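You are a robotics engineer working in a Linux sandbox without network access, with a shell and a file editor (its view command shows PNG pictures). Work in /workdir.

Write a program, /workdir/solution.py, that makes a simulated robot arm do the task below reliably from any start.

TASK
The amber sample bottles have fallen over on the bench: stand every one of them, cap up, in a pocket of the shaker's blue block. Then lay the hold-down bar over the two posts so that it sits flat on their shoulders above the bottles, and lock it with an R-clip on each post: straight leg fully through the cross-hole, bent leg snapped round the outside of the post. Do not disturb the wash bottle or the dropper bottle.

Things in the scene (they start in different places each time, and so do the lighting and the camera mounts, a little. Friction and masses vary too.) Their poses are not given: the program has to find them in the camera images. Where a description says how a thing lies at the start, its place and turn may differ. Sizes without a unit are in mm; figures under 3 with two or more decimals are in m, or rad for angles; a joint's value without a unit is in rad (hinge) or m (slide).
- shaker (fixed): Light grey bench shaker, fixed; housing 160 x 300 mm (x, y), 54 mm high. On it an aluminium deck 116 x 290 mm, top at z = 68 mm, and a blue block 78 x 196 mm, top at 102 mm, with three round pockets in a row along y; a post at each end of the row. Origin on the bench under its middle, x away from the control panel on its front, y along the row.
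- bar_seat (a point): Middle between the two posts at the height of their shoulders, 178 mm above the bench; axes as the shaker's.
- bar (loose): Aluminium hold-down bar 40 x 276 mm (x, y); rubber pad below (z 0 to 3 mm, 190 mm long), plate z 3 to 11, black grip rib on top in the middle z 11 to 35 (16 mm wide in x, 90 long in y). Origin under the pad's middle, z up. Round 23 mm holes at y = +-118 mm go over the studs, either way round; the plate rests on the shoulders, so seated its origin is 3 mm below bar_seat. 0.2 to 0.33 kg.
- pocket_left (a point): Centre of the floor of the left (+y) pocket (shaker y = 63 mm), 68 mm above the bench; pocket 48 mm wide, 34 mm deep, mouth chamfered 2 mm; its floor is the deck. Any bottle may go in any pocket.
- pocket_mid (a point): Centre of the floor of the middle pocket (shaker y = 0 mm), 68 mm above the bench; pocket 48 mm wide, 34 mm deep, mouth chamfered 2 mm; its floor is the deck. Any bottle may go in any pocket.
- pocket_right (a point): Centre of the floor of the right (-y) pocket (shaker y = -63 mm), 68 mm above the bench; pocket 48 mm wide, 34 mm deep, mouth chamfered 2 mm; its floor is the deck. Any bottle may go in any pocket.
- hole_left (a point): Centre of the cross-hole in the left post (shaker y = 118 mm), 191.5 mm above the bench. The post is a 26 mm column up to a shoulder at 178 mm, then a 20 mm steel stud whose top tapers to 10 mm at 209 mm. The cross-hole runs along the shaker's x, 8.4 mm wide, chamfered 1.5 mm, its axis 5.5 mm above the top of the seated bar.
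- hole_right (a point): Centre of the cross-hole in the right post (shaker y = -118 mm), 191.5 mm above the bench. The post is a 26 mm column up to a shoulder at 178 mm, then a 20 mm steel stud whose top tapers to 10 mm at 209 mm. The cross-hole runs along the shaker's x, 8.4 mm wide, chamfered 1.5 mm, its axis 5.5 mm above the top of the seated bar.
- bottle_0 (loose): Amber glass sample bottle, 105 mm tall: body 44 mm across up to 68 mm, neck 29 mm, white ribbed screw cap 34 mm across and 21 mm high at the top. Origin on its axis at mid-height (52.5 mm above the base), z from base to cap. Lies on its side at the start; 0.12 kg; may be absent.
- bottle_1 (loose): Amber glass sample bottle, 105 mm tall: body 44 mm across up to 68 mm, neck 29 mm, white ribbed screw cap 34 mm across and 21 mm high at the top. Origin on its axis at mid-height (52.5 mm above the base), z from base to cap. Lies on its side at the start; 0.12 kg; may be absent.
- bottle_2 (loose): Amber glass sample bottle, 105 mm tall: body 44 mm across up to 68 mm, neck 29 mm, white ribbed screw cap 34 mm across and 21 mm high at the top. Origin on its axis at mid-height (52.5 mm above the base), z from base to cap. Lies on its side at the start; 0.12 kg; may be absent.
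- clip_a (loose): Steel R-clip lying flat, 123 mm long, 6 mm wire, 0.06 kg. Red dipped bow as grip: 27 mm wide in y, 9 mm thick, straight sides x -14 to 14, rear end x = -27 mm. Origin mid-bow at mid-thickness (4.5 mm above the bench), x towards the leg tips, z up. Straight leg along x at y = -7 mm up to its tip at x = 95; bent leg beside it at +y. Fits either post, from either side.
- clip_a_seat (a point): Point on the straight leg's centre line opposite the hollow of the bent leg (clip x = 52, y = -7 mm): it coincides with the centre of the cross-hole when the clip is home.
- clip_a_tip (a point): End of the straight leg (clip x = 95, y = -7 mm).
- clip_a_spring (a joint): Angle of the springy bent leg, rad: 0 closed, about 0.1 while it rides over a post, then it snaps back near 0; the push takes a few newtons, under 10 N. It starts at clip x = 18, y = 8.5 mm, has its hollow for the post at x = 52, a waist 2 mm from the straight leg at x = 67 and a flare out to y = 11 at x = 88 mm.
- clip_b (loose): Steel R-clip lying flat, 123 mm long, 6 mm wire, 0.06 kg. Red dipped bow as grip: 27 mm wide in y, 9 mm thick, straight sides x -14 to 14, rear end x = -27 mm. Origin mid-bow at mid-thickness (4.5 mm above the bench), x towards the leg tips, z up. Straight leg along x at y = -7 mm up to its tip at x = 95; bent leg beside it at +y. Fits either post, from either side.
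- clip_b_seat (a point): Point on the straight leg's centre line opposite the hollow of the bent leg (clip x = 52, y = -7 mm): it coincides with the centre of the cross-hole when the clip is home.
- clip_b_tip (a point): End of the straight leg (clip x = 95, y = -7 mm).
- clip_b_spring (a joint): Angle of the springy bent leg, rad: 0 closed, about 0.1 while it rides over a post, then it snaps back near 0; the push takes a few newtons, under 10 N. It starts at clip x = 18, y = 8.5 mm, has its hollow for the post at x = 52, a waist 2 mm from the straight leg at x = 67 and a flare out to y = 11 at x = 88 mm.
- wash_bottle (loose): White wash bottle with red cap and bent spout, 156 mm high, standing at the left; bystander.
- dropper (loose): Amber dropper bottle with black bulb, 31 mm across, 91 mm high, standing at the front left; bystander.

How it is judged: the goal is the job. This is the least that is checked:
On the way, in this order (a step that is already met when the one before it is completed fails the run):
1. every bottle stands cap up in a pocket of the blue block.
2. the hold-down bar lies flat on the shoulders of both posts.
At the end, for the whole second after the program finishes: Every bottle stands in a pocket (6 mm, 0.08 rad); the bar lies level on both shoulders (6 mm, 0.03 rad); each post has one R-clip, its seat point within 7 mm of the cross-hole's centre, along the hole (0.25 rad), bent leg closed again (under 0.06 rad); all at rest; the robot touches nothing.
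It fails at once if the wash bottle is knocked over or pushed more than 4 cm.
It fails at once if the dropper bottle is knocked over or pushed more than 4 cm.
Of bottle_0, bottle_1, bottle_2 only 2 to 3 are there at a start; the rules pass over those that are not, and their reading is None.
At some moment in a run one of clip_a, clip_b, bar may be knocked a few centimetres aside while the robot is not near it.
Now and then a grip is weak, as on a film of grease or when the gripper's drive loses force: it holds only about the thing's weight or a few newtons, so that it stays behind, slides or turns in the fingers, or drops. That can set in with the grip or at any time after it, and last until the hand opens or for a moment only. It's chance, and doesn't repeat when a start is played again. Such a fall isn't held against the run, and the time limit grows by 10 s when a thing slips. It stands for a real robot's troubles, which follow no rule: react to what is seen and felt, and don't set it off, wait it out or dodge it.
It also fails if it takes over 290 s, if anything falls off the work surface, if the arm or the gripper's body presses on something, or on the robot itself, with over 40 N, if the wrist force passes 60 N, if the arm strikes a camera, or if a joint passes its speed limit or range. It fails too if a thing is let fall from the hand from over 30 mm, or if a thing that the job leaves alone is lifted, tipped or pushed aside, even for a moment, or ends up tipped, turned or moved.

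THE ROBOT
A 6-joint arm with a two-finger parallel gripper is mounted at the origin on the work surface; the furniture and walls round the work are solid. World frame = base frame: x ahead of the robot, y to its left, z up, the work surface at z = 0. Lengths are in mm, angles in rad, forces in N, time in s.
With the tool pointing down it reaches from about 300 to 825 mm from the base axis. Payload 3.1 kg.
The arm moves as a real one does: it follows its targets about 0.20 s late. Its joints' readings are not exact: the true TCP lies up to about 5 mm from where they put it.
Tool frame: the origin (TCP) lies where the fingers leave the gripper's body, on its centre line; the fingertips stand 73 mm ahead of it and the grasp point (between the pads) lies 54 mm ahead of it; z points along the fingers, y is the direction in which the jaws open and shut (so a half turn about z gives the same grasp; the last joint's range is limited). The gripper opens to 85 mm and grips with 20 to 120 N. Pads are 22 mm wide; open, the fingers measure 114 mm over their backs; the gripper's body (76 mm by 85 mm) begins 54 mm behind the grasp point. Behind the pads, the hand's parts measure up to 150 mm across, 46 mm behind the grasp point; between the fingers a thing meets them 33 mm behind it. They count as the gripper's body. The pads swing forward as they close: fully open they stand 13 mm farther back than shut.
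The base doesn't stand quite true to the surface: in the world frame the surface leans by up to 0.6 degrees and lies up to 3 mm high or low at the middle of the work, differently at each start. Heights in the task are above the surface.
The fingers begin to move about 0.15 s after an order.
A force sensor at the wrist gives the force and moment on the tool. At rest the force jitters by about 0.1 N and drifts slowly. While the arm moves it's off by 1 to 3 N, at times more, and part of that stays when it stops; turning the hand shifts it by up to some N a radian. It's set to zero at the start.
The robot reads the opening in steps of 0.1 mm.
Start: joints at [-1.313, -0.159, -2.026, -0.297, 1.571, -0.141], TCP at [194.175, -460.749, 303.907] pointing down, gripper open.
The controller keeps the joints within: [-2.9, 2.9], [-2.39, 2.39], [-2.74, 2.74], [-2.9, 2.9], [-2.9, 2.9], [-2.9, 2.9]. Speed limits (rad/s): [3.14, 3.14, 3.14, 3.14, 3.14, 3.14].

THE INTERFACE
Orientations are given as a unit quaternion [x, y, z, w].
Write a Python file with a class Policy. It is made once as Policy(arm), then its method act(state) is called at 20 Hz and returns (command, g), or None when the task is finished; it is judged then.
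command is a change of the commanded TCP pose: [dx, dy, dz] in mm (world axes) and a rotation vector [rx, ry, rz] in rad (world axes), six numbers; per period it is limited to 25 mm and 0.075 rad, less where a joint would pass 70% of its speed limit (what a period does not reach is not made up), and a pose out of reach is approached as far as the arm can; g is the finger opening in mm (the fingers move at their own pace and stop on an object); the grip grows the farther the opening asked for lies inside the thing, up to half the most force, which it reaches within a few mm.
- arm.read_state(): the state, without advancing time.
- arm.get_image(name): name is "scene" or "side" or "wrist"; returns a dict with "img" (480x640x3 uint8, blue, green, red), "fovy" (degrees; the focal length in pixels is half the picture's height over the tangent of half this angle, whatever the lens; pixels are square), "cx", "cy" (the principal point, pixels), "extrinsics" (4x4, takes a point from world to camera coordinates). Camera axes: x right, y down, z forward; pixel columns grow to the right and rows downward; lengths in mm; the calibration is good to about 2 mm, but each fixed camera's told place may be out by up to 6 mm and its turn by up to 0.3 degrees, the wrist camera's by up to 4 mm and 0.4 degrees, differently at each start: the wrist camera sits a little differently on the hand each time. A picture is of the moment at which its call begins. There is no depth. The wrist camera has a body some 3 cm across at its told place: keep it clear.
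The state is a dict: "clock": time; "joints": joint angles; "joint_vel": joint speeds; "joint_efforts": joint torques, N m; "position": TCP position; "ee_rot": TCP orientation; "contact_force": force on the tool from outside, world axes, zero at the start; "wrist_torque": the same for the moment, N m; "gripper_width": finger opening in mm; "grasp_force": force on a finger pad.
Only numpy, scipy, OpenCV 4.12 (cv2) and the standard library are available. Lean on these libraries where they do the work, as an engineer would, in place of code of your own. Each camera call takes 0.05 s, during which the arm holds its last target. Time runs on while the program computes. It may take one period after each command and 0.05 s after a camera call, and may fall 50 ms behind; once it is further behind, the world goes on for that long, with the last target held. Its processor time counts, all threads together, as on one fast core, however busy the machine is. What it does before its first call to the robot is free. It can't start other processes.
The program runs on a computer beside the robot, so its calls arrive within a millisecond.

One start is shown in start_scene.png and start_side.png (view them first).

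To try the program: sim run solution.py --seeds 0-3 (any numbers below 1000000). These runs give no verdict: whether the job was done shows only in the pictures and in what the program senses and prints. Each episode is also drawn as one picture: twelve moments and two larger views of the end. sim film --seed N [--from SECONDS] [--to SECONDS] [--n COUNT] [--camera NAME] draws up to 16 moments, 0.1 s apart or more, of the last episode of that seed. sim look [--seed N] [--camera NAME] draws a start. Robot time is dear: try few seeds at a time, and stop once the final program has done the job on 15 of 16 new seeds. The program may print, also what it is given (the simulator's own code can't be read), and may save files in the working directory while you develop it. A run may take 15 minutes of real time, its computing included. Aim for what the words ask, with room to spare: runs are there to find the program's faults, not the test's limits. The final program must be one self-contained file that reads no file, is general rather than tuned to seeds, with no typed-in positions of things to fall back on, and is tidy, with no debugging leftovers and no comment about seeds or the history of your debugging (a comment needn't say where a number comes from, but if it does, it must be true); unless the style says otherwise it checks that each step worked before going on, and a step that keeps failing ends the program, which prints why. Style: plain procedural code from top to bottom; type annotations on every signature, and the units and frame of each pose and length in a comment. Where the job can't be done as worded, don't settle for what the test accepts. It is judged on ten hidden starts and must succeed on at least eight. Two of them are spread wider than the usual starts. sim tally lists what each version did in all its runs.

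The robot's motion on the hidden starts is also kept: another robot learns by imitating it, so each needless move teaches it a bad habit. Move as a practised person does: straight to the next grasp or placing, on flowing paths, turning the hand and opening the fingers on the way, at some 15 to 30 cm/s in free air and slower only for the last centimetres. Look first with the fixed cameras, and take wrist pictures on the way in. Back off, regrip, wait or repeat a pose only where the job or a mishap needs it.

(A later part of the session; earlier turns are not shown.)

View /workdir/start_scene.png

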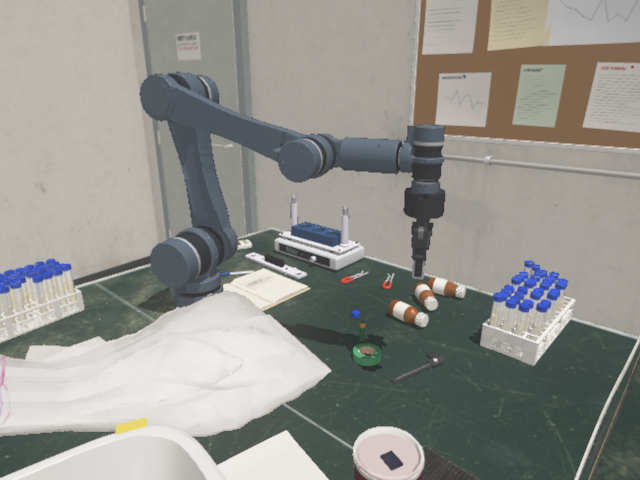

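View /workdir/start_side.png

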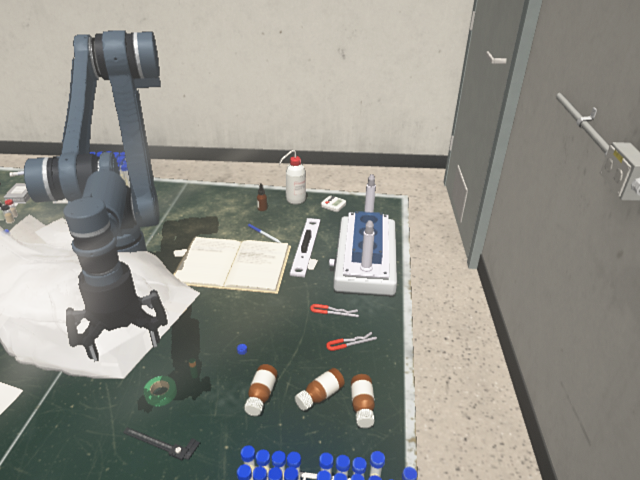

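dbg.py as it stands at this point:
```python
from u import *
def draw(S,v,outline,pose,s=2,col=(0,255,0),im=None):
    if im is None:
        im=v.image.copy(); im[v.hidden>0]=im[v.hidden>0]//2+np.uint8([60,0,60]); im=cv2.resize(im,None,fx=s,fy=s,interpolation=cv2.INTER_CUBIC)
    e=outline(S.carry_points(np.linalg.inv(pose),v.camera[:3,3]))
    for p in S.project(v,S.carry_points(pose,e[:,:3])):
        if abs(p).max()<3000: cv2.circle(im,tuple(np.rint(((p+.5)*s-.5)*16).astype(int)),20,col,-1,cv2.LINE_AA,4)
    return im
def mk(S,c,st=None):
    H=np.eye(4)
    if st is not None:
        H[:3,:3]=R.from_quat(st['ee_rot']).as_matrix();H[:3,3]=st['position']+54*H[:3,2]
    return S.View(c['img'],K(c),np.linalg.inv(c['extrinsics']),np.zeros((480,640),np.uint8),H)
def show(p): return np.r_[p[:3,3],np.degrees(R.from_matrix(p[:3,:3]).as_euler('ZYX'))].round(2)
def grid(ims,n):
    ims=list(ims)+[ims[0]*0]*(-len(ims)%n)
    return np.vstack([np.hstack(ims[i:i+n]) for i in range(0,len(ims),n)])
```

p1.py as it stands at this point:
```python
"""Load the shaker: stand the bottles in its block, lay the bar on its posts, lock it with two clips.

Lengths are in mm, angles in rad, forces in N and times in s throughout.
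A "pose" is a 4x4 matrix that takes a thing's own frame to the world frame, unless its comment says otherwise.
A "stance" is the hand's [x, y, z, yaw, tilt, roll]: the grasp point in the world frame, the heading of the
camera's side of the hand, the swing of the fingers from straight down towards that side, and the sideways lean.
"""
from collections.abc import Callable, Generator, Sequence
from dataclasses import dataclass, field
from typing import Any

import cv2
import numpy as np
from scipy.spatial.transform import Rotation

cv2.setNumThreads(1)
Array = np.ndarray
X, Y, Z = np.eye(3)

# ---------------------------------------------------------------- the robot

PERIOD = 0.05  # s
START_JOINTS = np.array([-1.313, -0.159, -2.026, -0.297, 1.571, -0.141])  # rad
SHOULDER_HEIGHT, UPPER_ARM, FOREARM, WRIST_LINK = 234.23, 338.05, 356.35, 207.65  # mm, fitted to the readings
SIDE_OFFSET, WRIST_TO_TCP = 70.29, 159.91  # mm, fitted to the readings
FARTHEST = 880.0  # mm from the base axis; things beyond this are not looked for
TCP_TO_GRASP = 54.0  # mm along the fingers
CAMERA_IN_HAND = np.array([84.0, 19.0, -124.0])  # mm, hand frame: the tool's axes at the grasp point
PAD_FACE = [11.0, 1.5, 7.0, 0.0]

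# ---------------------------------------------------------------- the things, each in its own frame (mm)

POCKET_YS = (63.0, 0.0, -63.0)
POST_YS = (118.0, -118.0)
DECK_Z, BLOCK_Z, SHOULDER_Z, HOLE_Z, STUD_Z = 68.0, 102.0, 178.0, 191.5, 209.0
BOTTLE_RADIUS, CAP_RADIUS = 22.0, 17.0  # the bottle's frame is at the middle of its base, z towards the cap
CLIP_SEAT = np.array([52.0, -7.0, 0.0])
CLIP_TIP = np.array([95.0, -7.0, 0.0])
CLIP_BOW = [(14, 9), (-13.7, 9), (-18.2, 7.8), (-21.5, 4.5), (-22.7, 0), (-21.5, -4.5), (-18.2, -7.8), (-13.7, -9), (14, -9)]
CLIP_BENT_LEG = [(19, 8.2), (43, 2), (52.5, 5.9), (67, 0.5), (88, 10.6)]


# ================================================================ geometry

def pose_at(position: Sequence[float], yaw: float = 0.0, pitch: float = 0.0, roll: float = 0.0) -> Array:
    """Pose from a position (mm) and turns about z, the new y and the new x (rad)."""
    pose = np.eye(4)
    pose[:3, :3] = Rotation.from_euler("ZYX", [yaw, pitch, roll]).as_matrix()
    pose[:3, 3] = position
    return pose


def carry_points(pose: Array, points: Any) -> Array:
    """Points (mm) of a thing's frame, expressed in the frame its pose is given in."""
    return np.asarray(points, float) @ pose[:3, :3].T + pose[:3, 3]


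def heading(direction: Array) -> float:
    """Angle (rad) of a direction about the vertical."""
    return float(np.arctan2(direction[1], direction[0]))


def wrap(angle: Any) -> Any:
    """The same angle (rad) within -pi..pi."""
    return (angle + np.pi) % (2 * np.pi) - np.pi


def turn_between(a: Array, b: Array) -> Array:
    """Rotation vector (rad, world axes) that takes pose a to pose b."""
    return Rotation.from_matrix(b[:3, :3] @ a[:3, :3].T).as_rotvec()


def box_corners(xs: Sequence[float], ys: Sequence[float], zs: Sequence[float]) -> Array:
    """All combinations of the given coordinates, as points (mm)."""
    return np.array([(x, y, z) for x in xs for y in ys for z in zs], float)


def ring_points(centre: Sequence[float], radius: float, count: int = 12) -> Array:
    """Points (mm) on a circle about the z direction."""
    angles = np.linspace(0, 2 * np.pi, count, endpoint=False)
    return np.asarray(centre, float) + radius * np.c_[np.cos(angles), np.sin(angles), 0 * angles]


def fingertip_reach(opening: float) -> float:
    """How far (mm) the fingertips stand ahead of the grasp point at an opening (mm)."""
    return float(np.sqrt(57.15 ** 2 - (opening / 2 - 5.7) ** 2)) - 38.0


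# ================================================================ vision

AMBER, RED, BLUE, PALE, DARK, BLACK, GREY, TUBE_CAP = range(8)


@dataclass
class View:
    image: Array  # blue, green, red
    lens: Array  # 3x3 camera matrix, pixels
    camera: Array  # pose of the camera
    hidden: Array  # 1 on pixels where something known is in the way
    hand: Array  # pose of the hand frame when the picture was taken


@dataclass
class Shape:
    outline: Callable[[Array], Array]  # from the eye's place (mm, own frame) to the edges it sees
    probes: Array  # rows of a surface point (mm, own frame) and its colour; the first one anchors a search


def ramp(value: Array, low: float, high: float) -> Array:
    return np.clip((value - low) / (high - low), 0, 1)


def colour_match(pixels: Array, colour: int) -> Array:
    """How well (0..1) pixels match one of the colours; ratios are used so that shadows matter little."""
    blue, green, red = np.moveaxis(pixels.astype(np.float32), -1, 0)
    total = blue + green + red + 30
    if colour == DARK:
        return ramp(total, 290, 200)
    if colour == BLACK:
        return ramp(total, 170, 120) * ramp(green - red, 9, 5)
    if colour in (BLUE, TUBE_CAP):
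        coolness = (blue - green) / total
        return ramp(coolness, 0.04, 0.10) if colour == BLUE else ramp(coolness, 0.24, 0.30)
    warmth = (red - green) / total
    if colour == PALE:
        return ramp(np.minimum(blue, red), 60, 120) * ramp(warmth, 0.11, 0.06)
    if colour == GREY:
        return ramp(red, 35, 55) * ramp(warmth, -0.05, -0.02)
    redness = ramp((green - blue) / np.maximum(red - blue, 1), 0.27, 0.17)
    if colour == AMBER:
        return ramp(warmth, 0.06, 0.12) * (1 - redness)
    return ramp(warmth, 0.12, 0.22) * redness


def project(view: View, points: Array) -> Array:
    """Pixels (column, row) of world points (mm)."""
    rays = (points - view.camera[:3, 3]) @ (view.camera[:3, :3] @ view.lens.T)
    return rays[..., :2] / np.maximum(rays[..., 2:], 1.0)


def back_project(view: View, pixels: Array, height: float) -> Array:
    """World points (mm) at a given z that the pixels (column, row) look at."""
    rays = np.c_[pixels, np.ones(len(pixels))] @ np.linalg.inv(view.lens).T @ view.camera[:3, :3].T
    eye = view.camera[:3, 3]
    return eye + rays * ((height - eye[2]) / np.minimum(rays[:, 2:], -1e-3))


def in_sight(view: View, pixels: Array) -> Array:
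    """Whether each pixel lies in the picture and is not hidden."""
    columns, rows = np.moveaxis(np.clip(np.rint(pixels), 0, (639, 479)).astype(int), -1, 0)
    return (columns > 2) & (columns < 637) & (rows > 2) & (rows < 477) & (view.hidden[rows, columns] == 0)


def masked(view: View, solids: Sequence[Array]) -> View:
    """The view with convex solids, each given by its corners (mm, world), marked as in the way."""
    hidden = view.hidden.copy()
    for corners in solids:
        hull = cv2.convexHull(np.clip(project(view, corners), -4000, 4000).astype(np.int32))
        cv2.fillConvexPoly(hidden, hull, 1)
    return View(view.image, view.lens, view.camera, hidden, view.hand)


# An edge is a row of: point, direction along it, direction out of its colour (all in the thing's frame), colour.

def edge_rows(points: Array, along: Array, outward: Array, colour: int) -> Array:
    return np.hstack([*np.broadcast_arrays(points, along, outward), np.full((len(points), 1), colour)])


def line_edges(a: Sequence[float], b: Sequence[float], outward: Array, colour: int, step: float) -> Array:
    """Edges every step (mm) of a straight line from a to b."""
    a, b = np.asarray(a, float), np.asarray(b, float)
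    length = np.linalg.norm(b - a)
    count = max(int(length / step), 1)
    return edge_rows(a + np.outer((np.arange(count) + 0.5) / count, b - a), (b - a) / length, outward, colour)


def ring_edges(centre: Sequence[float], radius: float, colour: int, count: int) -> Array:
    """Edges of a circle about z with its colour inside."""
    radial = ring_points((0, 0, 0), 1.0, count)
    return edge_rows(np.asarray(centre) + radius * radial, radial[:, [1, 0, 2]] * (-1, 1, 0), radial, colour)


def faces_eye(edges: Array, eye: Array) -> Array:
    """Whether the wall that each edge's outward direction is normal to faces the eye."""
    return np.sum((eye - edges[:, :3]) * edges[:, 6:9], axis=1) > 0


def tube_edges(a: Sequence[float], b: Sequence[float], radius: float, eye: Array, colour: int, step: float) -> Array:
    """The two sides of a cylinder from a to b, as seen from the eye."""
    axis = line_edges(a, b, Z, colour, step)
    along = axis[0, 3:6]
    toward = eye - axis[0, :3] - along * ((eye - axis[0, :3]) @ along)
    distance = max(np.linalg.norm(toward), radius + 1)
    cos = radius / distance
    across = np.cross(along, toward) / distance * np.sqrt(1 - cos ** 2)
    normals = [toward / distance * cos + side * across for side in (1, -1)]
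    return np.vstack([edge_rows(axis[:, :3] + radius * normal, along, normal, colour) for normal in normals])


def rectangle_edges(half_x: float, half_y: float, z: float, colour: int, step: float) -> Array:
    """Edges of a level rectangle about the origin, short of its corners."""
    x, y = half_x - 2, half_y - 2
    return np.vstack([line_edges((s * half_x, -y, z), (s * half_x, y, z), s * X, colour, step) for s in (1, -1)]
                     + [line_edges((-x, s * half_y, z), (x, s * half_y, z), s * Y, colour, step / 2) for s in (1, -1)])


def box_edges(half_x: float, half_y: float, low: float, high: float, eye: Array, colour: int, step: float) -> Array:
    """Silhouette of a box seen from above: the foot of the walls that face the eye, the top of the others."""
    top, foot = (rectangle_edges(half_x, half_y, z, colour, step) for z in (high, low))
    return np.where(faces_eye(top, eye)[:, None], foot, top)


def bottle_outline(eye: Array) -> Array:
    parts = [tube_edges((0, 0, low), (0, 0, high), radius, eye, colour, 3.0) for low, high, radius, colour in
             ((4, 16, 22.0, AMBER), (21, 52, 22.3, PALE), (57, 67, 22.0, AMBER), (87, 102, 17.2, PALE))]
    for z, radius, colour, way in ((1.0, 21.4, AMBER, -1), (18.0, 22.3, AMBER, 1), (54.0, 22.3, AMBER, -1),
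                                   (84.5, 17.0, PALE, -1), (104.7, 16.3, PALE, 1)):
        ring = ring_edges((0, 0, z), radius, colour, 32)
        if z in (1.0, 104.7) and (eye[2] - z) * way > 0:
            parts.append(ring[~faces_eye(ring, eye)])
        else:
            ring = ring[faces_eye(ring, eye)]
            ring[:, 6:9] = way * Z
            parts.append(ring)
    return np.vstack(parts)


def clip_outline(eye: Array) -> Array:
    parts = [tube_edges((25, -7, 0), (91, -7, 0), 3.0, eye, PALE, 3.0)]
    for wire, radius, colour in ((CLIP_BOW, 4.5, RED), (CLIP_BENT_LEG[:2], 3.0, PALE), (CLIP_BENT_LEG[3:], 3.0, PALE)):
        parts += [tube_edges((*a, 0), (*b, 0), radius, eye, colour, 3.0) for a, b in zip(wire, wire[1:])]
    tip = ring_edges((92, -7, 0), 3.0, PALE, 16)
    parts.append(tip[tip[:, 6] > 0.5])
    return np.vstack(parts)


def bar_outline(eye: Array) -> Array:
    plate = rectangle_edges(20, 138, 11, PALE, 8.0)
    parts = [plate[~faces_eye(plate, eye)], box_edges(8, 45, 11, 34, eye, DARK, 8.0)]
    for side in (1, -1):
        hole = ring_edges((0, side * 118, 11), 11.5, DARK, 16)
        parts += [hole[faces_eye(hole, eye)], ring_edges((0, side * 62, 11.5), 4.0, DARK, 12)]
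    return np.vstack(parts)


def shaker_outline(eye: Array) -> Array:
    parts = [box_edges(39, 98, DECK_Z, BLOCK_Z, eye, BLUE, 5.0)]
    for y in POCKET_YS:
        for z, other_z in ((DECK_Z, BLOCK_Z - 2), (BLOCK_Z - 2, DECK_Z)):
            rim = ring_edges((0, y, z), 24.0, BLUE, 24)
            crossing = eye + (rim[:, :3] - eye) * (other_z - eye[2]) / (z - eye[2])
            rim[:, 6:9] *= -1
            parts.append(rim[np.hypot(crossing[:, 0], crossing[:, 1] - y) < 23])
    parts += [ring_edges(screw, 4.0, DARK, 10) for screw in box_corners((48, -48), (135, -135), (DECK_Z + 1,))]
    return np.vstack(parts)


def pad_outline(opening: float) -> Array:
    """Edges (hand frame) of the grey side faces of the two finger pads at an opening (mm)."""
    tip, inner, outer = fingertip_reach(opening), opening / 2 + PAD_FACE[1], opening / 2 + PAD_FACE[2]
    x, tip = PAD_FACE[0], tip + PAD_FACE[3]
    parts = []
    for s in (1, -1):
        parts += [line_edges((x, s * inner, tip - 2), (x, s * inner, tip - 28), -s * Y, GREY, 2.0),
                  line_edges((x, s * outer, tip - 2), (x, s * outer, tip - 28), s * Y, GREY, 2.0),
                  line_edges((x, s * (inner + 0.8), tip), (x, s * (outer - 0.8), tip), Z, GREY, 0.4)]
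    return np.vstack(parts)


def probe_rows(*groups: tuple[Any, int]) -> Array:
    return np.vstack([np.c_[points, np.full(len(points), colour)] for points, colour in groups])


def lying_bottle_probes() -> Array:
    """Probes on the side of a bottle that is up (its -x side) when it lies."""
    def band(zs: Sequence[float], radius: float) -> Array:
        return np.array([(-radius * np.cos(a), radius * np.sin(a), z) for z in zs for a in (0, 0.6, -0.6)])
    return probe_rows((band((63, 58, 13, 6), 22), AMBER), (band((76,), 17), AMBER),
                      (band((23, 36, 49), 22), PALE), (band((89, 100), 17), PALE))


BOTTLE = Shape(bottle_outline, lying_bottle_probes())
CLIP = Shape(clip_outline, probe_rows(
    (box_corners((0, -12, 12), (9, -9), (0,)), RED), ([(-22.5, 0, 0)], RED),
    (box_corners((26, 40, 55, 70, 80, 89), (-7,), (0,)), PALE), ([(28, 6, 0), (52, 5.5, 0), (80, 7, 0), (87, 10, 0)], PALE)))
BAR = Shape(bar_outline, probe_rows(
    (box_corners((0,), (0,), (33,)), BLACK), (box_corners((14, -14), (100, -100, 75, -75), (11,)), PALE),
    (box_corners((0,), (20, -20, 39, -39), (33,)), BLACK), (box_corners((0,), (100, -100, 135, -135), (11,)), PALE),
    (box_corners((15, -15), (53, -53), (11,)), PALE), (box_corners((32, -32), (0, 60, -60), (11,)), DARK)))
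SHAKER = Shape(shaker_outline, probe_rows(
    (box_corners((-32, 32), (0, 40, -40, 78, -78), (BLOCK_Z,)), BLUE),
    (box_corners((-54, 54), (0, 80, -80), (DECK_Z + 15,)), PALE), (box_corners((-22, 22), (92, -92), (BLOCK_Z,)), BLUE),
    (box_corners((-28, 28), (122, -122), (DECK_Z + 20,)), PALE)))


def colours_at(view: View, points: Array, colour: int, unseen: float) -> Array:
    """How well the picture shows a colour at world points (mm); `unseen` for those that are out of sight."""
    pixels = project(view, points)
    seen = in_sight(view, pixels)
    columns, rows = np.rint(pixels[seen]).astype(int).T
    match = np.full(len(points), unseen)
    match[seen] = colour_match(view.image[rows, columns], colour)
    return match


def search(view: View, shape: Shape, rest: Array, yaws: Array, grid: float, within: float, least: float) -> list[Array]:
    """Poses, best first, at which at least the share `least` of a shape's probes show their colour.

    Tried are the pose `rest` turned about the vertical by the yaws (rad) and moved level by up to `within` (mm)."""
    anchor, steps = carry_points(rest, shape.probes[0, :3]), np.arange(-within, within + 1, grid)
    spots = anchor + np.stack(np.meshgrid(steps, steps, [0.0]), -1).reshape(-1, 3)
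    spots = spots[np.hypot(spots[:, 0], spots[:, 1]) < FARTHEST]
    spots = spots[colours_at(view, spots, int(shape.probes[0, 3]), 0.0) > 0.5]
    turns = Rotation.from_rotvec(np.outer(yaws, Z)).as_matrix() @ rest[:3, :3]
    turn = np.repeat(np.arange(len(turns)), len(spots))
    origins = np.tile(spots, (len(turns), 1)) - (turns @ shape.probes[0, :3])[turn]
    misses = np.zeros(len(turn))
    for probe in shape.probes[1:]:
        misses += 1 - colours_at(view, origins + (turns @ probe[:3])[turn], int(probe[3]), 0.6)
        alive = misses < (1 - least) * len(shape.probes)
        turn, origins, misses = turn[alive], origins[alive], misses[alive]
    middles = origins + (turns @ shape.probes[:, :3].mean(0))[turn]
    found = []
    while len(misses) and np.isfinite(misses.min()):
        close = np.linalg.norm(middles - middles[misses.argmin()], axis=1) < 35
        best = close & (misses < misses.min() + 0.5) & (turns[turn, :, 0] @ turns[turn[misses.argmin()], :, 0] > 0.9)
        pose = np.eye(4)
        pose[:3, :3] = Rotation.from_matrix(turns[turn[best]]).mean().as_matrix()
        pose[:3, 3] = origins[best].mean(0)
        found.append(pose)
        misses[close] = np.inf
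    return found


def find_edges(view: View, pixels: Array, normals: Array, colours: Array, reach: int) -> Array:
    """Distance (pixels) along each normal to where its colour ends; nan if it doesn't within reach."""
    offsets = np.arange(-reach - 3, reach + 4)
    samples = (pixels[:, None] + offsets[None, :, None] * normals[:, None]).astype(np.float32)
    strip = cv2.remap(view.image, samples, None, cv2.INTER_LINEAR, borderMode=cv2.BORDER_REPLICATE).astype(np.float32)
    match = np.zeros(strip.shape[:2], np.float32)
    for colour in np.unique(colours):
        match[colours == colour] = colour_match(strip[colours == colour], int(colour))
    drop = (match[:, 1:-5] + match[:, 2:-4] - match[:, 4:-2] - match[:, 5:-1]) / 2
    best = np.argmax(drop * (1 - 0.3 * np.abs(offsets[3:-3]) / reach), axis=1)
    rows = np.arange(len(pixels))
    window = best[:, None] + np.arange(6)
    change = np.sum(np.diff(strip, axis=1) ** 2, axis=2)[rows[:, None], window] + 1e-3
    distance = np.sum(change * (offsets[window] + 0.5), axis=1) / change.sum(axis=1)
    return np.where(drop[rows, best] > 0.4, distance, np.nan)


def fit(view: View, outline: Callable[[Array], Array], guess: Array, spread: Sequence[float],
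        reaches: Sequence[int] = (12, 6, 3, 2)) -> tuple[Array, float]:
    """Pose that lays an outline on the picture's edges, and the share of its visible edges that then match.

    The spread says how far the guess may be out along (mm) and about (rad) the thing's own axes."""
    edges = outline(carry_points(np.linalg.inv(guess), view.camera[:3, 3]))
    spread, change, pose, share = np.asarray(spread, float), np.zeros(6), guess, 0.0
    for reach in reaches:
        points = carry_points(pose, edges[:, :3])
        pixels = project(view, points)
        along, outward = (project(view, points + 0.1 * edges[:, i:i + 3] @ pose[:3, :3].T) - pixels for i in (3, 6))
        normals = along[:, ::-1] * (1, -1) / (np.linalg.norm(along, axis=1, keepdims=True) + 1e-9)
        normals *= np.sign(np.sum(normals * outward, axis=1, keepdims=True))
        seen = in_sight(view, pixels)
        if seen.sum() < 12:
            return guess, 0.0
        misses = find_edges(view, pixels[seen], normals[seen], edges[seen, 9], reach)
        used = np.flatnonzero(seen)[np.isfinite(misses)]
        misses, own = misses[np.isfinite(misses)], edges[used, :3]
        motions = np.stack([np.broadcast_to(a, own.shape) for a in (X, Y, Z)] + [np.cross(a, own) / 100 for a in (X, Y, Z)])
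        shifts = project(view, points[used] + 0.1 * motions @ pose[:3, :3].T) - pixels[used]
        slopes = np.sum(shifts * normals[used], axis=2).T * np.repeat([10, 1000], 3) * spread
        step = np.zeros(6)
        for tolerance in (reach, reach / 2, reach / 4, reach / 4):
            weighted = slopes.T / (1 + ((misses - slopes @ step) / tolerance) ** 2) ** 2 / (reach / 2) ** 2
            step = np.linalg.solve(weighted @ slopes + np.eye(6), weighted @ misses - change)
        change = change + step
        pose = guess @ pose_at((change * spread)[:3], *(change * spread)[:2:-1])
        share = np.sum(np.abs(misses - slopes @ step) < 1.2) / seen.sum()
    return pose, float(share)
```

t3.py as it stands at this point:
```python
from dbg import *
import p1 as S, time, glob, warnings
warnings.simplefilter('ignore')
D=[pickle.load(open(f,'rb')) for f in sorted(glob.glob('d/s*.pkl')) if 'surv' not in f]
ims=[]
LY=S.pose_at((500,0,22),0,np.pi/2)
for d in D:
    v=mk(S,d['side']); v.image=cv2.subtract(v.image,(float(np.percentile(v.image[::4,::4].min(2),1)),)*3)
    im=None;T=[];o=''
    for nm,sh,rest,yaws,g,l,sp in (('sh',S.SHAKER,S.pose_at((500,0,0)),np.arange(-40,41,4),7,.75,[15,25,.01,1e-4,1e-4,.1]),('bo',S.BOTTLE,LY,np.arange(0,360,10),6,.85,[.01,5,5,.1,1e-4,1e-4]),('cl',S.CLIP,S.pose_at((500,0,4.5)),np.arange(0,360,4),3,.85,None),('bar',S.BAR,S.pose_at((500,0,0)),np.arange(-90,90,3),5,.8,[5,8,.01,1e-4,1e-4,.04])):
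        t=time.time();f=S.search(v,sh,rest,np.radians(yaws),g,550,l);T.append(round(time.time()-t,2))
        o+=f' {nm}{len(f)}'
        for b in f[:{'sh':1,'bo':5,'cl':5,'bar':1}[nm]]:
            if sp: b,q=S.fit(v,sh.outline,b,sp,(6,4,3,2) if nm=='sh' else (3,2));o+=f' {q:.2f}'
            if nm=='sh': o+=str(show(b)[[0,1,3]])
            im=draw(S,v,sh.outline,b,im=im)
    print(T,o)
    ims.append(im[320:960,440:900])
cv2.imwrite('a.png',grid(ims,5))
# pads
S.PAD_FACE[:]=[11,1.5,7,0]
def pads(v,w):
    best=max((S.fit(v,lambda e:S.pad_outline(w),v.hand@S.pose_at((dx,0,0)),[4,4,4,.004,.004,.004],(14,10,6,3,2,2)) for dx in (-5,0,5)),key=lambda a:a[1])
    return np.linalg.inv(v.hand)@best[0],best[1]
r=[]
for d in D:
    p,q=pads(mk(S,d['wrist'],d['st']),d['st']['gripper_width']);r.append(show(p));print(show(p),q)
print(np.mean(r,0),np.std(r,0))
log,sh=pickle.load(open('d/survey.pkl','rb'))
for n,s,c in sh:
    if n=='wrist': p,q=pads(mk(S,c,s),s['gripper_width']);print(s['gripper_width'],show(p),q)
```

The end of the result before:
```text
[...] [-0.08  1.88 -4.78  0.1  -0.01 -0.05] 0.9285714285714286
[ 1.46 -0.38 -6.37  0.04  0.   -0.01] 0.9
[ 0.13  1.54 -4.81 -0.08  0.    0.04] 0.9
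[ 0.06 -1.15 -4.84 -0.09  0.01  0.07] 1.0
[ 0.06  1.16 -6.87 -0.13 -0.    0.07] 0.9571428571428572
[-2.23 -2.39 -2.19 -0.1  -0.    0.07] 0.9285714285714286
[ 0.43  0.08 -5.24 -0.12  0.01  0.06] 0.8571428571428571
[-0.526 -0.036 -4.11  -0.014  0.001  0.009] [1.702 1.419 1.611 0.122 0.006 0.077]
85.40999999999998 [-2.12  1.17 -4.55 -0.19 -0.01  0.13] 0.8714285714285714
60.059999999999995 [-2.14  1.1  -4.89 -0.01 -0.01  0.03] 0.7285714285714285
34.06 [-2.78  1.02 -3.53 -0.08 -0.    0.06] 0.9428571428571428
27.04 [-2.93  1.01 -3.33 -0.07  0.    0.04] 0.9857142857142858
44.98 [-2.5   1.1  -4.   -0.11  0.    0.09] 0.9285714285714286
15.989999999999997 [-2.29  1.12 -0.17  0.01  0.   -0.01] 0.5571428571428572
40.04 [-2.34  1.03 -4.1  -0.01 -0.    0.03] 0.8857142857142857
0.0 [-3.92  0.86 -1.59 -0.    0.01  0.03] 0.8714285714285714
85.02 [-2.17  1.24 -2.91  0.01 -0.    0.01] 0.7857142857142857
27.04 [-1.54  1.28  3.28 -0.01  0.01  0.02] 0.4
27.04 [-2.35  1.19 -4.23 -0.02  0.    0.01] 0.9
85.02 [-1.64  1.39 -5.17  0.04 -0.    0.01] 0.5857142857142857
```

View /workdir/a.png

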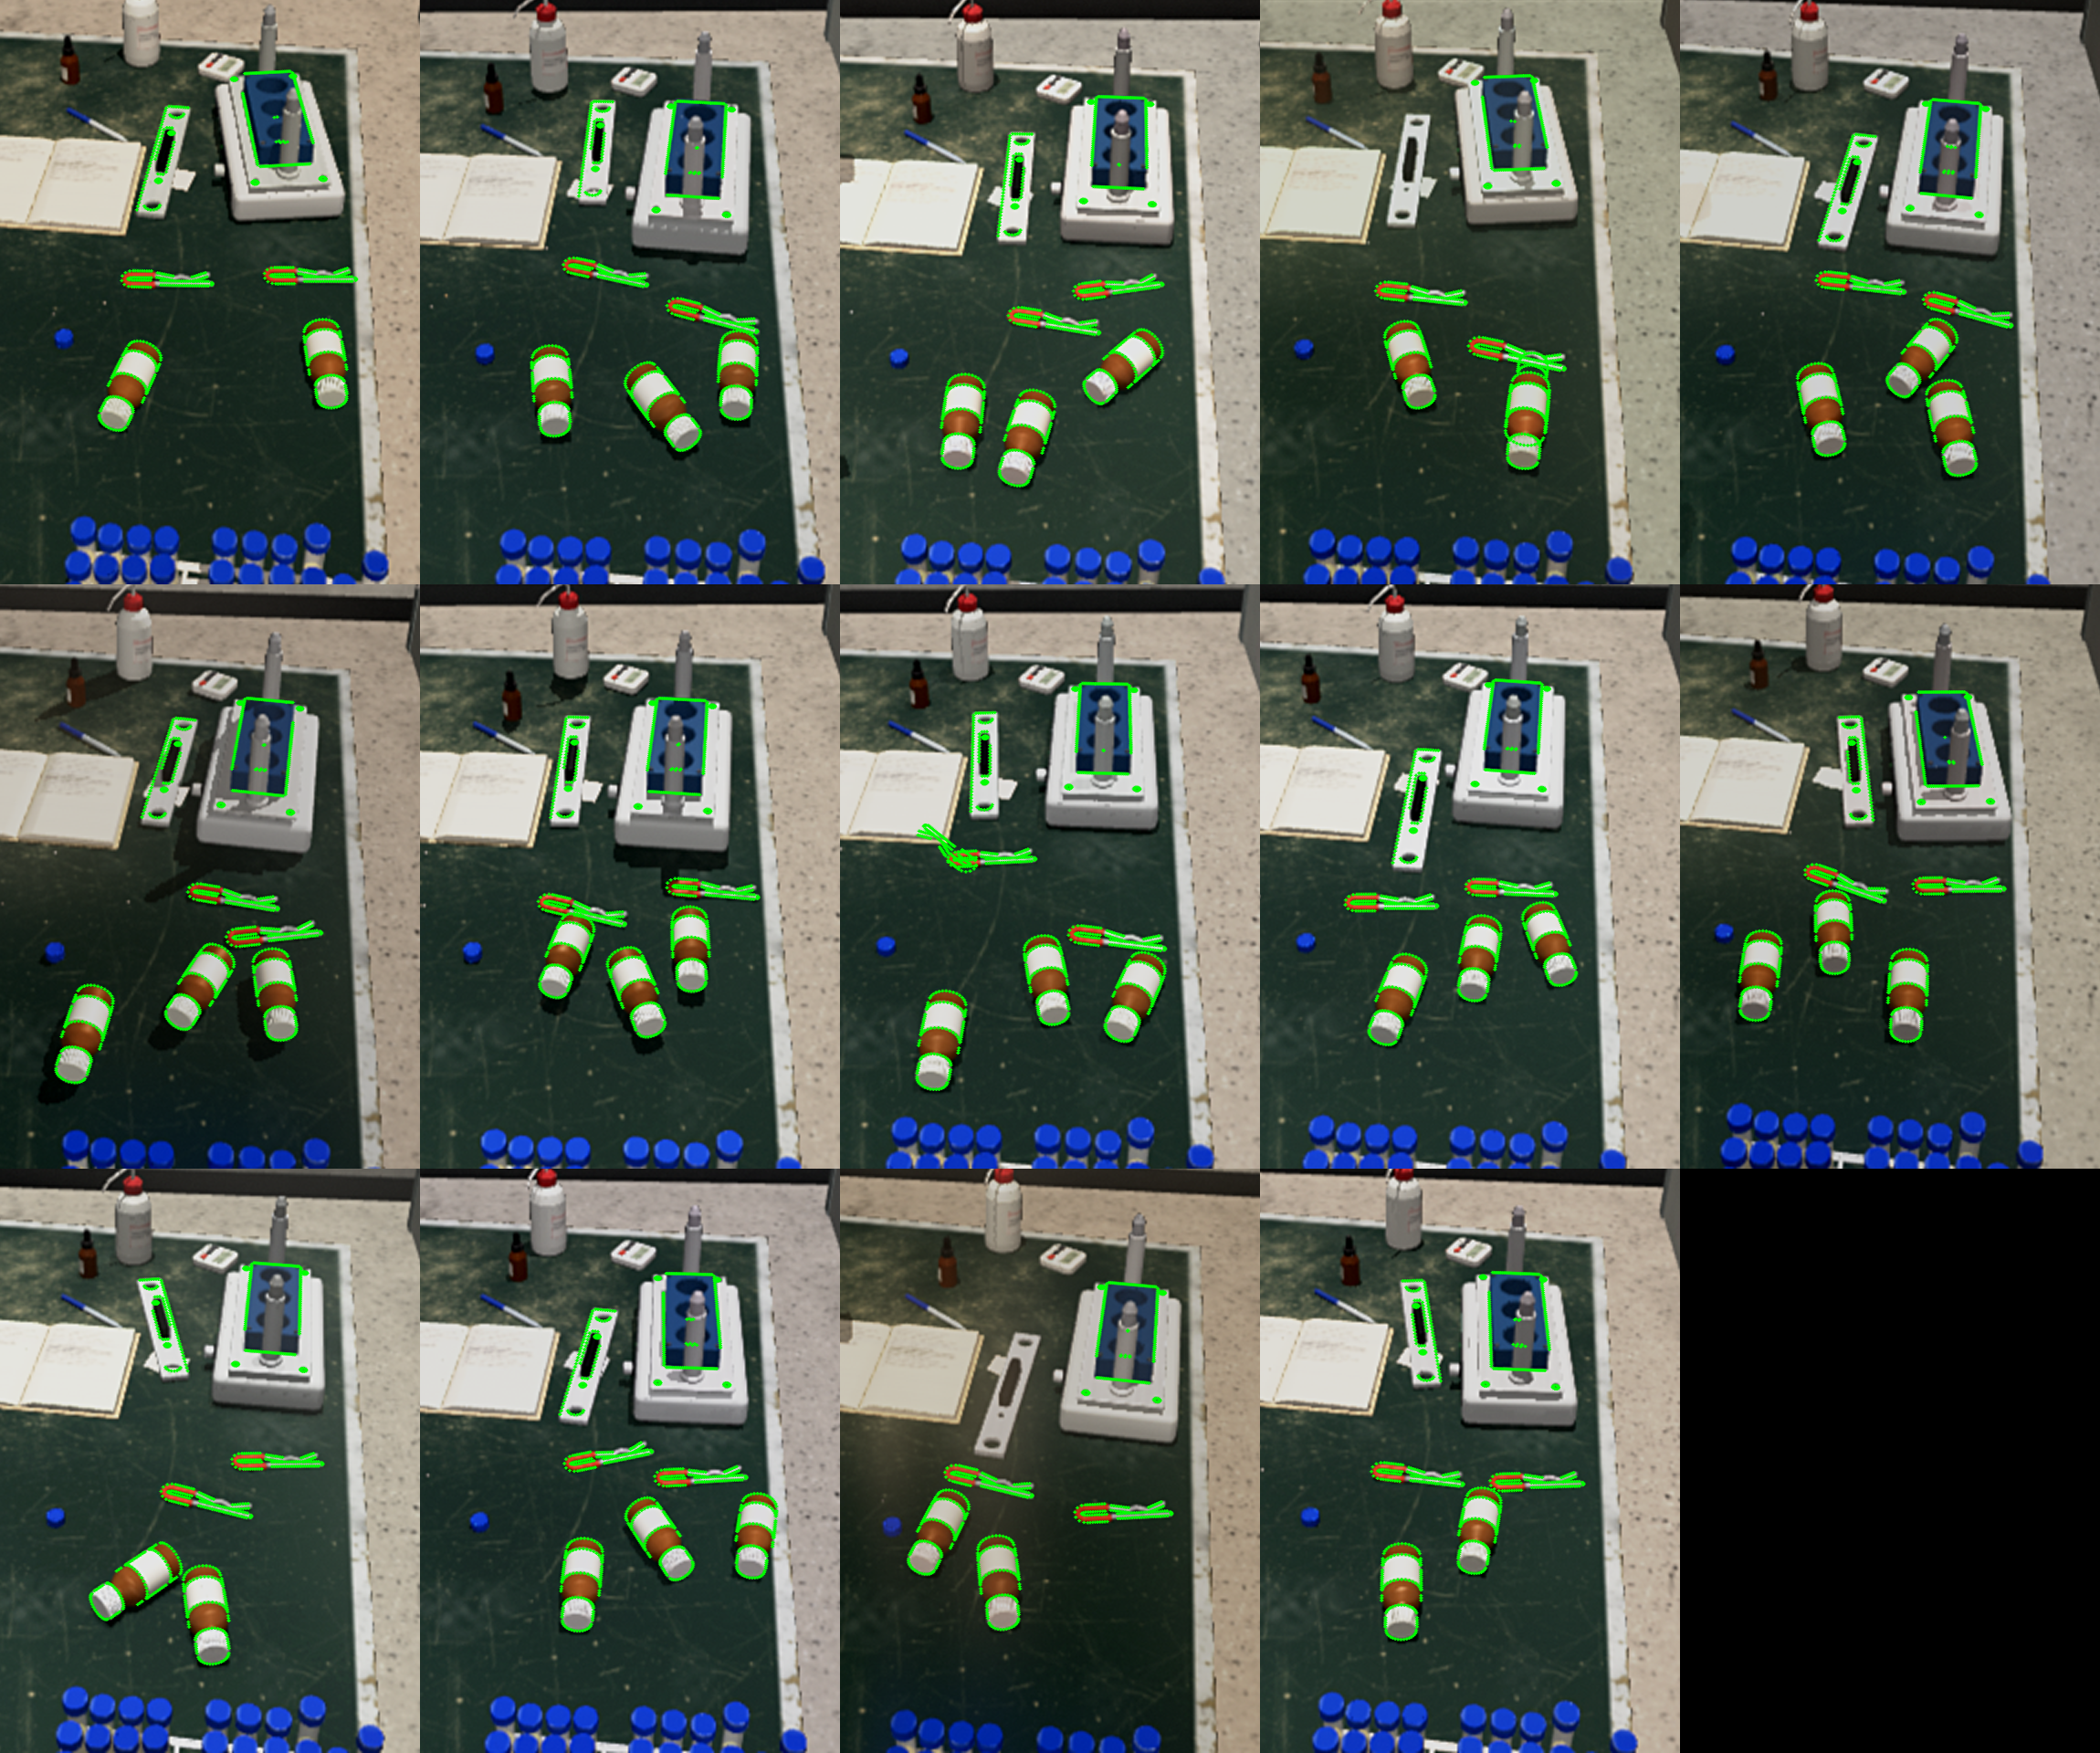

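```bash
cd /workdir; python3 - <<'E'
s=open('p1.py').read()
s=s.replace("BLACK, GREY, TUBE_CAP = range(8)","GREY, TUBE_CAP = range(7)")
s=s.replace("    if colour == BLACK:\n        return ramp(total, 170, 120) * ramp(green - red, 9, 5)\n","")
a=s.index('BAR = Shape'); b=s.index('SHAKER = Shape')
s=s[:a]+'''BAR = Shape(bar_outline, probe_rows(
    ([(0, 85, 11)], PALE), ([(0, 25, 33)], DARK), (box_corners((14, -14), (-75, -100, 100, 75), (11,)), PALE),
    (box_corners((0,), (0, -20, 39, -39), (33,)), DARK), (box_corners((0,), (-100, 135, -135), (11,)), PALE),
    (box_corners((15, -15), (53, -53), (11,)), PALE), (box_corners((32, -32), (0, 60, -60), (11,)), DARK)))
'''+s[b:]
s=s.replace("""    for probe in shape.probes[1:]:
        misses += 1 - colours_at(view, origins + (turns @ probe[:3])[turn], int(probe[3]), 0.6)
        alive = misses < (1 - least) * len(shape.probes)
""","""    for count, probe in enumerate(shape.probes[1:]):
        misses += 1 - colours_at(view, origins + (turns @ probe[:3])[turn], int(probe[3]), 0.6)
        alive = misses < (1 - least) * min(len(shape.probes), 4 + 2 * count)
""")
s=s.replace("""    middles = origins + (turns @ shape.probes[:, :3].mean(0))[turn]
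""","""    anchors, middles = (origins + (turns @ point)[turn] for point in (shape.probes[0, :3], shape.probes[:, :3].mean(0)))
""")
s=s.replace("""        close = np.linalg.norm(middles - middles[misses.argmin()], axis=1) < 35
        best = close & (misses < misses.min() + 0.5) & (turns[turn, :, 0] @ turns[turn[misses.argmin()], :, 0] > 0.9)
""","""        first = misses.argmin()
        close = np.any([np.linalg.norm(a - b[first], axis=1) < 32 for a in (anchors, middles) for b in (anchors, middles)], axis=0)
        best = close & (misses < misses[first] + 0.5) & (np.cos(yaws[turn] - yaws[turn[first]]) > 0.9)
""")
s=s.replace("PAD_FACE = [11.0, 1.5, 7.0, 0.0]\n","PAD_FACE = [11.0, 1.25, 6.7, -4.7]\n")
open('p1.py','w').write(s)
E
cat > p2.py <<'E'

# ================================================================ kinematics and clearance

def hand_pose(stance: Array) -> Array:
    """Pose of the hand frame in a stance."""
    return pose_at(stance[:3], stance[3], -stance[4], stance[5] + np.pi)


def stance_of(hand: Array) -> Array:
    """Stance of a hand pose, its yaw counted so that the last joint stays within half a turn."""
    yaw, pitch, roll = Rotation.from_matrix(hand[:3, :3]).as_euler("ZYX")
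    ahead = heading(hand[:3, 3]) - 0.12
    return np.array([*hand[:3, 3], ahead + wrap(yaw - ahead), -pitch, wrap(roll - np.pi)])


def solve_arm(hand: Array) -> tuple[Array, Array]:
    """Joint angles for a hand pose (nan if out of reach) and the world places of the 4th and 5th joints."""
    wrist = hand[:3, 3] - (TCP_TO_GRASP + WRIST_TO_TCP) * hand[:3, 2]
    base = heading(wrist) - np.arcsin(SIDE_OFFSET / max(np.hypot(*wrist[:2]), SIDE_OFFSET))
    out, left = np.array([np.cos(base), np.sin(base), 0]), np.array([-np.sin(base), np.cos(base), 0])
    pitch = np.arctan2(-hand[2, 2], hand[:3, 2] @ out)
    link = np.sin(pitch) * out + np.cos(pitch) * Z
    fourth = wrist - WRIST_LINK * link
    radial, rise = fourth @ out, fourth[2] - SHOULDER_HEIGHT
    cos = (radial ** 2 + rise ** 2 - UPPER_ARM ** 2 - FOREARM ** 2) / (2 * UPPER_ARM * FOREARM)
    bend = np.arccos(cos) if abs(cos) < 0.97 else np.nan
    shoulder = np.arctan2(radial, rise) - np.arctan2(FOREARM * np.sin(bend), UPPER_ARM + FOREARM * cos)
    joints = [base, shoulder, -bend, pitch - shoulder - bend, np.arccos(-hand[:3, 2] @ left),
              np.arctan2(-link @ hand[:3, 1], link @ hand[:3, 0])]
    return np.array(joints), np.array([fourth, wrist])


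def finger_balls(opening: float) -> Array:
    """Rows of centre (mm, hand frame) and radius that fill the fingers and their links at an opening (mm)."""
    y, tip = opening / 2, fingertip_reach(opening)
    one = np.array([(7, y + 4, tip - 4, 4), (7, y + 4, tip - 14, 4), (7, y + 4, tip - 25, 4), (0, y + 8, tip - 14, 7),
                    (3, y + 9, tip - 28, 8), (13, y + 7.5, tip - 45, 7), (7, y + 25.5, tip - 51, 7),
                    (7, 0.65 * y + 40, tip - 76, 8), (7, 61, -85, 8)])
    return np.vstack([one * (sx, sy, 1, 1) for sx in (1, -1) for sy in (1, -1)])


def clearance(hand: Array, opening: float, rods: Array) -> float:
    """Least room (mm) between the hand, camera or wrist and the rods; negative too if the arm can't take the pose.

    A rod is a row of its two ends (mm, world) and its radius. The bench counts for all but the fingers."""
    joints, (fourth, wrist) = solve_arm(hand)
    if not np.all(np.abs(joints) < JOINT_LIMITS):
        return -100.0
    fingers = finger_balls(opening)
    body = np.array([(*CAMERA_IN_HAND, 30), (0, 0, -92, 43), (0, 0, -125, 43), (0, 0, -165, 50), (0, 0, -214, 50)])
    centres = np.vstack([carry_points(hand, np.vstack([fingers, body])[:, :3]), (fourth + wrist) / 2, fourth])
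    radii = np.r_[fingers[:, 3], body[:, 3], 50, 75]
    spans = rods[:, 3:6] - rods[:, :3]
    offsets = centres[:, None] - rods[:, :3]
    shares = np.clip(np.sum(offsets * spans, -1) / np.sum(spans ** 2, -1), 0, 1)
    gaps = np.linalg.norm(offsets - shares[..., None] * spans, axis=-1) - rods[:, 6] - radii[:, None]
    return float(min(gaps.min(), (centres[:, 2] - radii)[len(fingers):].min() - 10))


def rods_of(pose: Array, rods: Sequence[Sequence[float]]) -> Array:
    """Rods given in a thing's frame (mm), expressed in the world frame."""
    rods = np.asarray(rods, float)
    return np.c_[carry_points(pose, rods[:, :3]), carry_points(pose, rods[:, 3:6]), rods[:, 6]]


BOTTLE_RODS = [(0, 0, 15, 0, 0, 66, 22), (0, 0, 80, 0, 0, 92, 18)]
SHAKER_RODS = ([(0, y, 60, 0, y, 172, 13) for y in POST_YS] + [(0, y, 180, 0, y, 199, 10) for y in POST_YS]
               + [(x, -88, 88, x, 88, 88, 16) for x in (-26, 0, 26)]
               + [(x, -125, 38, x, 125, 38, 32) for x in (-52, 0, 52)])

E
cat p1.py p2.py > m.py; sed -i 's/^TCP_TO_GRASP =/JOINT_LIMITS = np.array([2.9, 2.39, 2.74, 2.9, 2.9, 2.9]) - 0.12  # rad, with a margin\nTCP_TO_GRASP =/' m.py p1.py; sed -i 's/^S.PAD_FACE.*//; s/-90,90,3),5,.8/-90,90,4),6,.8/' t3.py; python3 t3.py | head -30; cat > t4.py <<'E'
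from dbg import *
import m as S
log,sh=pickle.load(open('d/survey.pkl','rb'))
for n,s,c in sh[::9]: print(S.solve_arm(mk(S,c,s).hand)[0]-s['joints'])
SH=S.pose_at((605,150,0),0)
for i,py in enumerate(S.POCKET_YS):
  rods=np.vstack([S.rods_of(SH,S.SHAKER_RODS)]+[S.rods_of(SH@S.pose_at((0,y,68)),S.BOTTLE_RODS) for y in S.POCKET_YS[:i]])
  for side in (1,-1):
    yaws=np.arange(-60,61,10) if side==1 else np.arange(120,241,10)
    print('pocket',py,'side',side,yaws)
    for a in (30,35,40,45,50):
      o=[]
      for yaw in yaws:
        H=S.hand_pose(np.array([605,150+py,68+95,np.radians(yaw),side*np.radians(90-a),0]))@S.pose_at((0,0,-7))
        o.append(round(S.clearance(H,42,rods)))
      print('  ',a,o)
E
python3 t4.py
```

```text
[0.03, 0.03, 0.09, 0.56]  sh1 0.58[607.82 157.48   6.12] bo2 0.83 0.88 cl2 bar29 0.69
[0.03, 0.03, 0.07, 0.45]  sh2 0.63[606.78 119.88  -6.42] bo3 0.88 0.79 0.82 cl2 bar20 0.63
[0.02, 0.02, 0.06, 0.41]  sh2 0.64[611.18 161.93  -2.91] bo3 0.83 0.88 0.86 cl2 bar17 0.71
[0.02, 0.02, 0.05, 0.39]  sh2 0.67[601.75 157.15   3.4 ] bo3 0.85 0.84 0.56 cl2 bar19 0.19
[0.02, 0.02, 0.05, 0.27]  sh2 0.70[615.94 136.6   -5.62] bo3 0.85 0.87 0.83 cl2 bar19 0.71
[0.01, 0.02, 0.04, 0.34]  sh2 0.76[593.28 138.14  -6.09] bo3 0.85 0.82 0.86 cl2 bar26 0.68
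[0.02, 0.02, 0.04, 0.35]  sh2 0.66[600.57 128.37  -5.26] bo3 0.85 0.81 0.80 cl2 bar24 0.09
[0.02, 0.02, 0.07, 0.36]  sh2 0.73[614.07 163.71  -3.24] bo4 0.83 0.86 0.81 0.62 cl2 bar23 0.03
[0.02, 0.02, 0.05, 0.37]  sh2 0.66[590.05 170.7   -4.19] bo4 0.85 0.81 0.83 0.52 cl2 bar22 0.72
[0.01, 0.02, 0.05, 0.29]  sh2 0.71[609.84 122.12   3.99] bo3 0.70 0.70 0.60 cl2 bar16 0.77
[0.02, 0.02, 0.05, 0.3]  sh2 0.64[604.47 168.68  -3.82] bo2 0.85 0.90 cl2 bar14 0.66
[0.03, 0.02, 0.06, 0.43]  sh2 0.70[610.99 131.78  -0.99] bo4 0.77 0.86 0.88 0.42 cl2 bar24 0.62
[0.02, 0.02, 0.05, 0.38]  sh2 0.70[618.02 127.65  -4.66] bo2 0.82 0.83 cl2 bar16 0.68
[0.02, 0.02, 0.06, 0.38]  sh2 0.66[595.28 107.25   0.63] bo2 0.80 0.84 cl2 bar17 0.74
[-1.13 -2.71 -0.55 -0.09  0.    0.06] 0.9571428571428572
[-1.63  1.25 -0.73 -0.2  -0.    0.12] 0.8857142857142857
[ 3.61  1.09  1.06  0.14  0.   -0.07] 0.8428571428571429
[-0.36 -1.46 -0.68  0.14  0.02 -0.09] 1.0
[ 1.26  0.15  2.65 -0.11  0.    0.06] 1.0
[-2.75  1.11  1.52  0.12  0.   -0.06] 1.0
[-2.51  0.49  0.73  0.15  0.01 -0.1 ] 0.9428571428571428
[ 0.51  2.14 -1.11  0.1  -0.01 -0.04] 0.9571428571428572
[ 1.92 -0.24 -2.46  0.04  0.   -0.02] 0.9428571428571428
[ 0.67  1.73 -1.07 -0.07 -0.01  0.05] 0.9857142857142858
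[ 0.46 -1.07 -0.86 -0.09  0.01  0.06] 1.0
[ 0.5   1.27 -2.85 -0.14 -0.    0.08] 0.9571428571428572
[-1.83 -2.34  1.81 -0.11  0.    0.06] 0.9857142857142858
[ 0.93  0.19 -1.4  -0.12  0.01  0.06] 0.9142857142857143
[-0.025  0.114 -0.281 -0.017  0.002  0.012] [1.724 1.45  1.552 0.12  0.008 0.07 ]
85.40999999999998 [-1.67  1.27 -0.62 -0.2  -0.01  0.12] 0.8857142857142857
[ 0. -0.  0.  0. -0. -0.]
[ 0. -0.  0.  0.  0. -0.]
[ 0. -0.  0.  0. -0. -0.]
[ 0.  0.  0. -0. -0. -0.]
pocket 63.0 side 1 [-60 -50 -40 -30 -20 -10   0  10  20  30  40  50  60]
   30 [-9, -11, -12, -12, -3, 4, 6, 8, 9, 12, 15, 18, 22]
   35 [-8, -11, -12, -15, -5, 4, 6, 8, 11, 12, 14, 18, 22]
   40 [-7, -10, -13, -16, -7, 2, 6, 8, 11, 12, 14, 18, 22]
   45 [-5, -7, -12, -13, -10, -1, 6, 8, 11, 12, 14, 17, 21]
   50 [-2, -5, -11, -13, -11, -3, 6, 8, 11, 12, 14, 17, 21]
pocket 63.0 side -1 [120 130 140 150 160 170 180 190 200 210 220 230 240]
   30 [-9, -11, -12, -12, -3, -100, -100, -100, -100, -100, 15, 18, 22]
   35 [-8, -11, -12, -15, -5, -100, -100, -100, -100, -100, 14, 18, 22]
   40 [-7, -10, -13, -16, -7, 2, -100, -100, -100, -100, 14, 18, 22]
   45 [-5, -7, -12, -13, -10, -1, -100, -100, -100, -100, 14, 17, 21]
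   50 [-2, -5, -11, -13, -11, -3, -100, -100, -100, -100, 14, 17, 21]
pocket 0.0 side 1 [-60 -50 -40 -30 -20 -10   0  10  20  30  40  50  60]
   30 [-5, -6, -7, -4, 3, 8, 9, 9, 11, 16, 13, -1, 2]
   35 [-3, -4, -4, -2, 4, 8, 10, 11, 14, 16, 14, 4, 7]
   40 [0, -1, -1, 1, 6, 9, 10, 11, 14, 15, 16, 10, 15]
   45 [3, 1, 3, 3, 7, 9, 10, 11, 14, 15, 17, 17, 22]
   50 [6, 4, 5, 6, 8, 9, 10, 11, 14, 15, 17, 20, 24]
pocket 0.0 side -1 [120 130 140 150 160 170 180 190 200 210 220 230 240]
   30 [-5, -6, -7, -4, 3, -100, -100, -100, -100, -100, 13, -1, 2]
   35 [-3, -4, -4, -2, 4, -100, -100, -100, -100, -100, 14, 4, 7]
   40 [0, -1, -1, 1, 6, -100, -100, -100, -100, 15, 16, 10, 15]
   45 [3, 1, 3, 3, 7, -100, -100, -100, -100, 15, 17, 17, 22]
   50 [6, 4, 5, 6, 8, -100, -100, -100, -100, 15, 17, 20, 24]
pocket -63.0 side 1 [-60 -50 -40 -30 -20 -10   0  10  20  30  40  50  60]
   30 [-5, -6, -7, -4, 3, 8, 6, 4, -3, -12, -12, -11, -9]
   35 [-3, -4, -4, -2, 4, 8, 6, 4, -5, -15, -12, -11, -8]
   40 [0, -1, -1, 1, 6, 8, 6, 2, -7, -16, -13, -10, -7]
   45 [3, 1, 3, 3, 7, 8, 6, -1, -10, -13, -12, -7, -5]
   50 [6, 4, 5, 6, 8, 8, 6, -3, -11, -13, -11, -5, -2]
pocket -63.0 side -1 [120 130 140 150 160 170 180 190 200 210 220 230 240]
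   30 [-5, -6, -7, -4, -100, -100, -100, -100, -100, -12, -12, -11, -9]
   35 [-3, -4, -4, -2, -100, -100, -100, -100, -100, -15, -12, -11, -8]
   40 [0, -1, -1, 1, -100, -100, -100, -100, -100, -16, -13, -10, -7]
   45 [3, 1, 3, 3, 7, -100, -100, -100, -100, -13, -12, -7, -5]
   50 [6, 4, 5, 6, 8, -100, -100, -100, -100, -13, -11, -5, -2]
```

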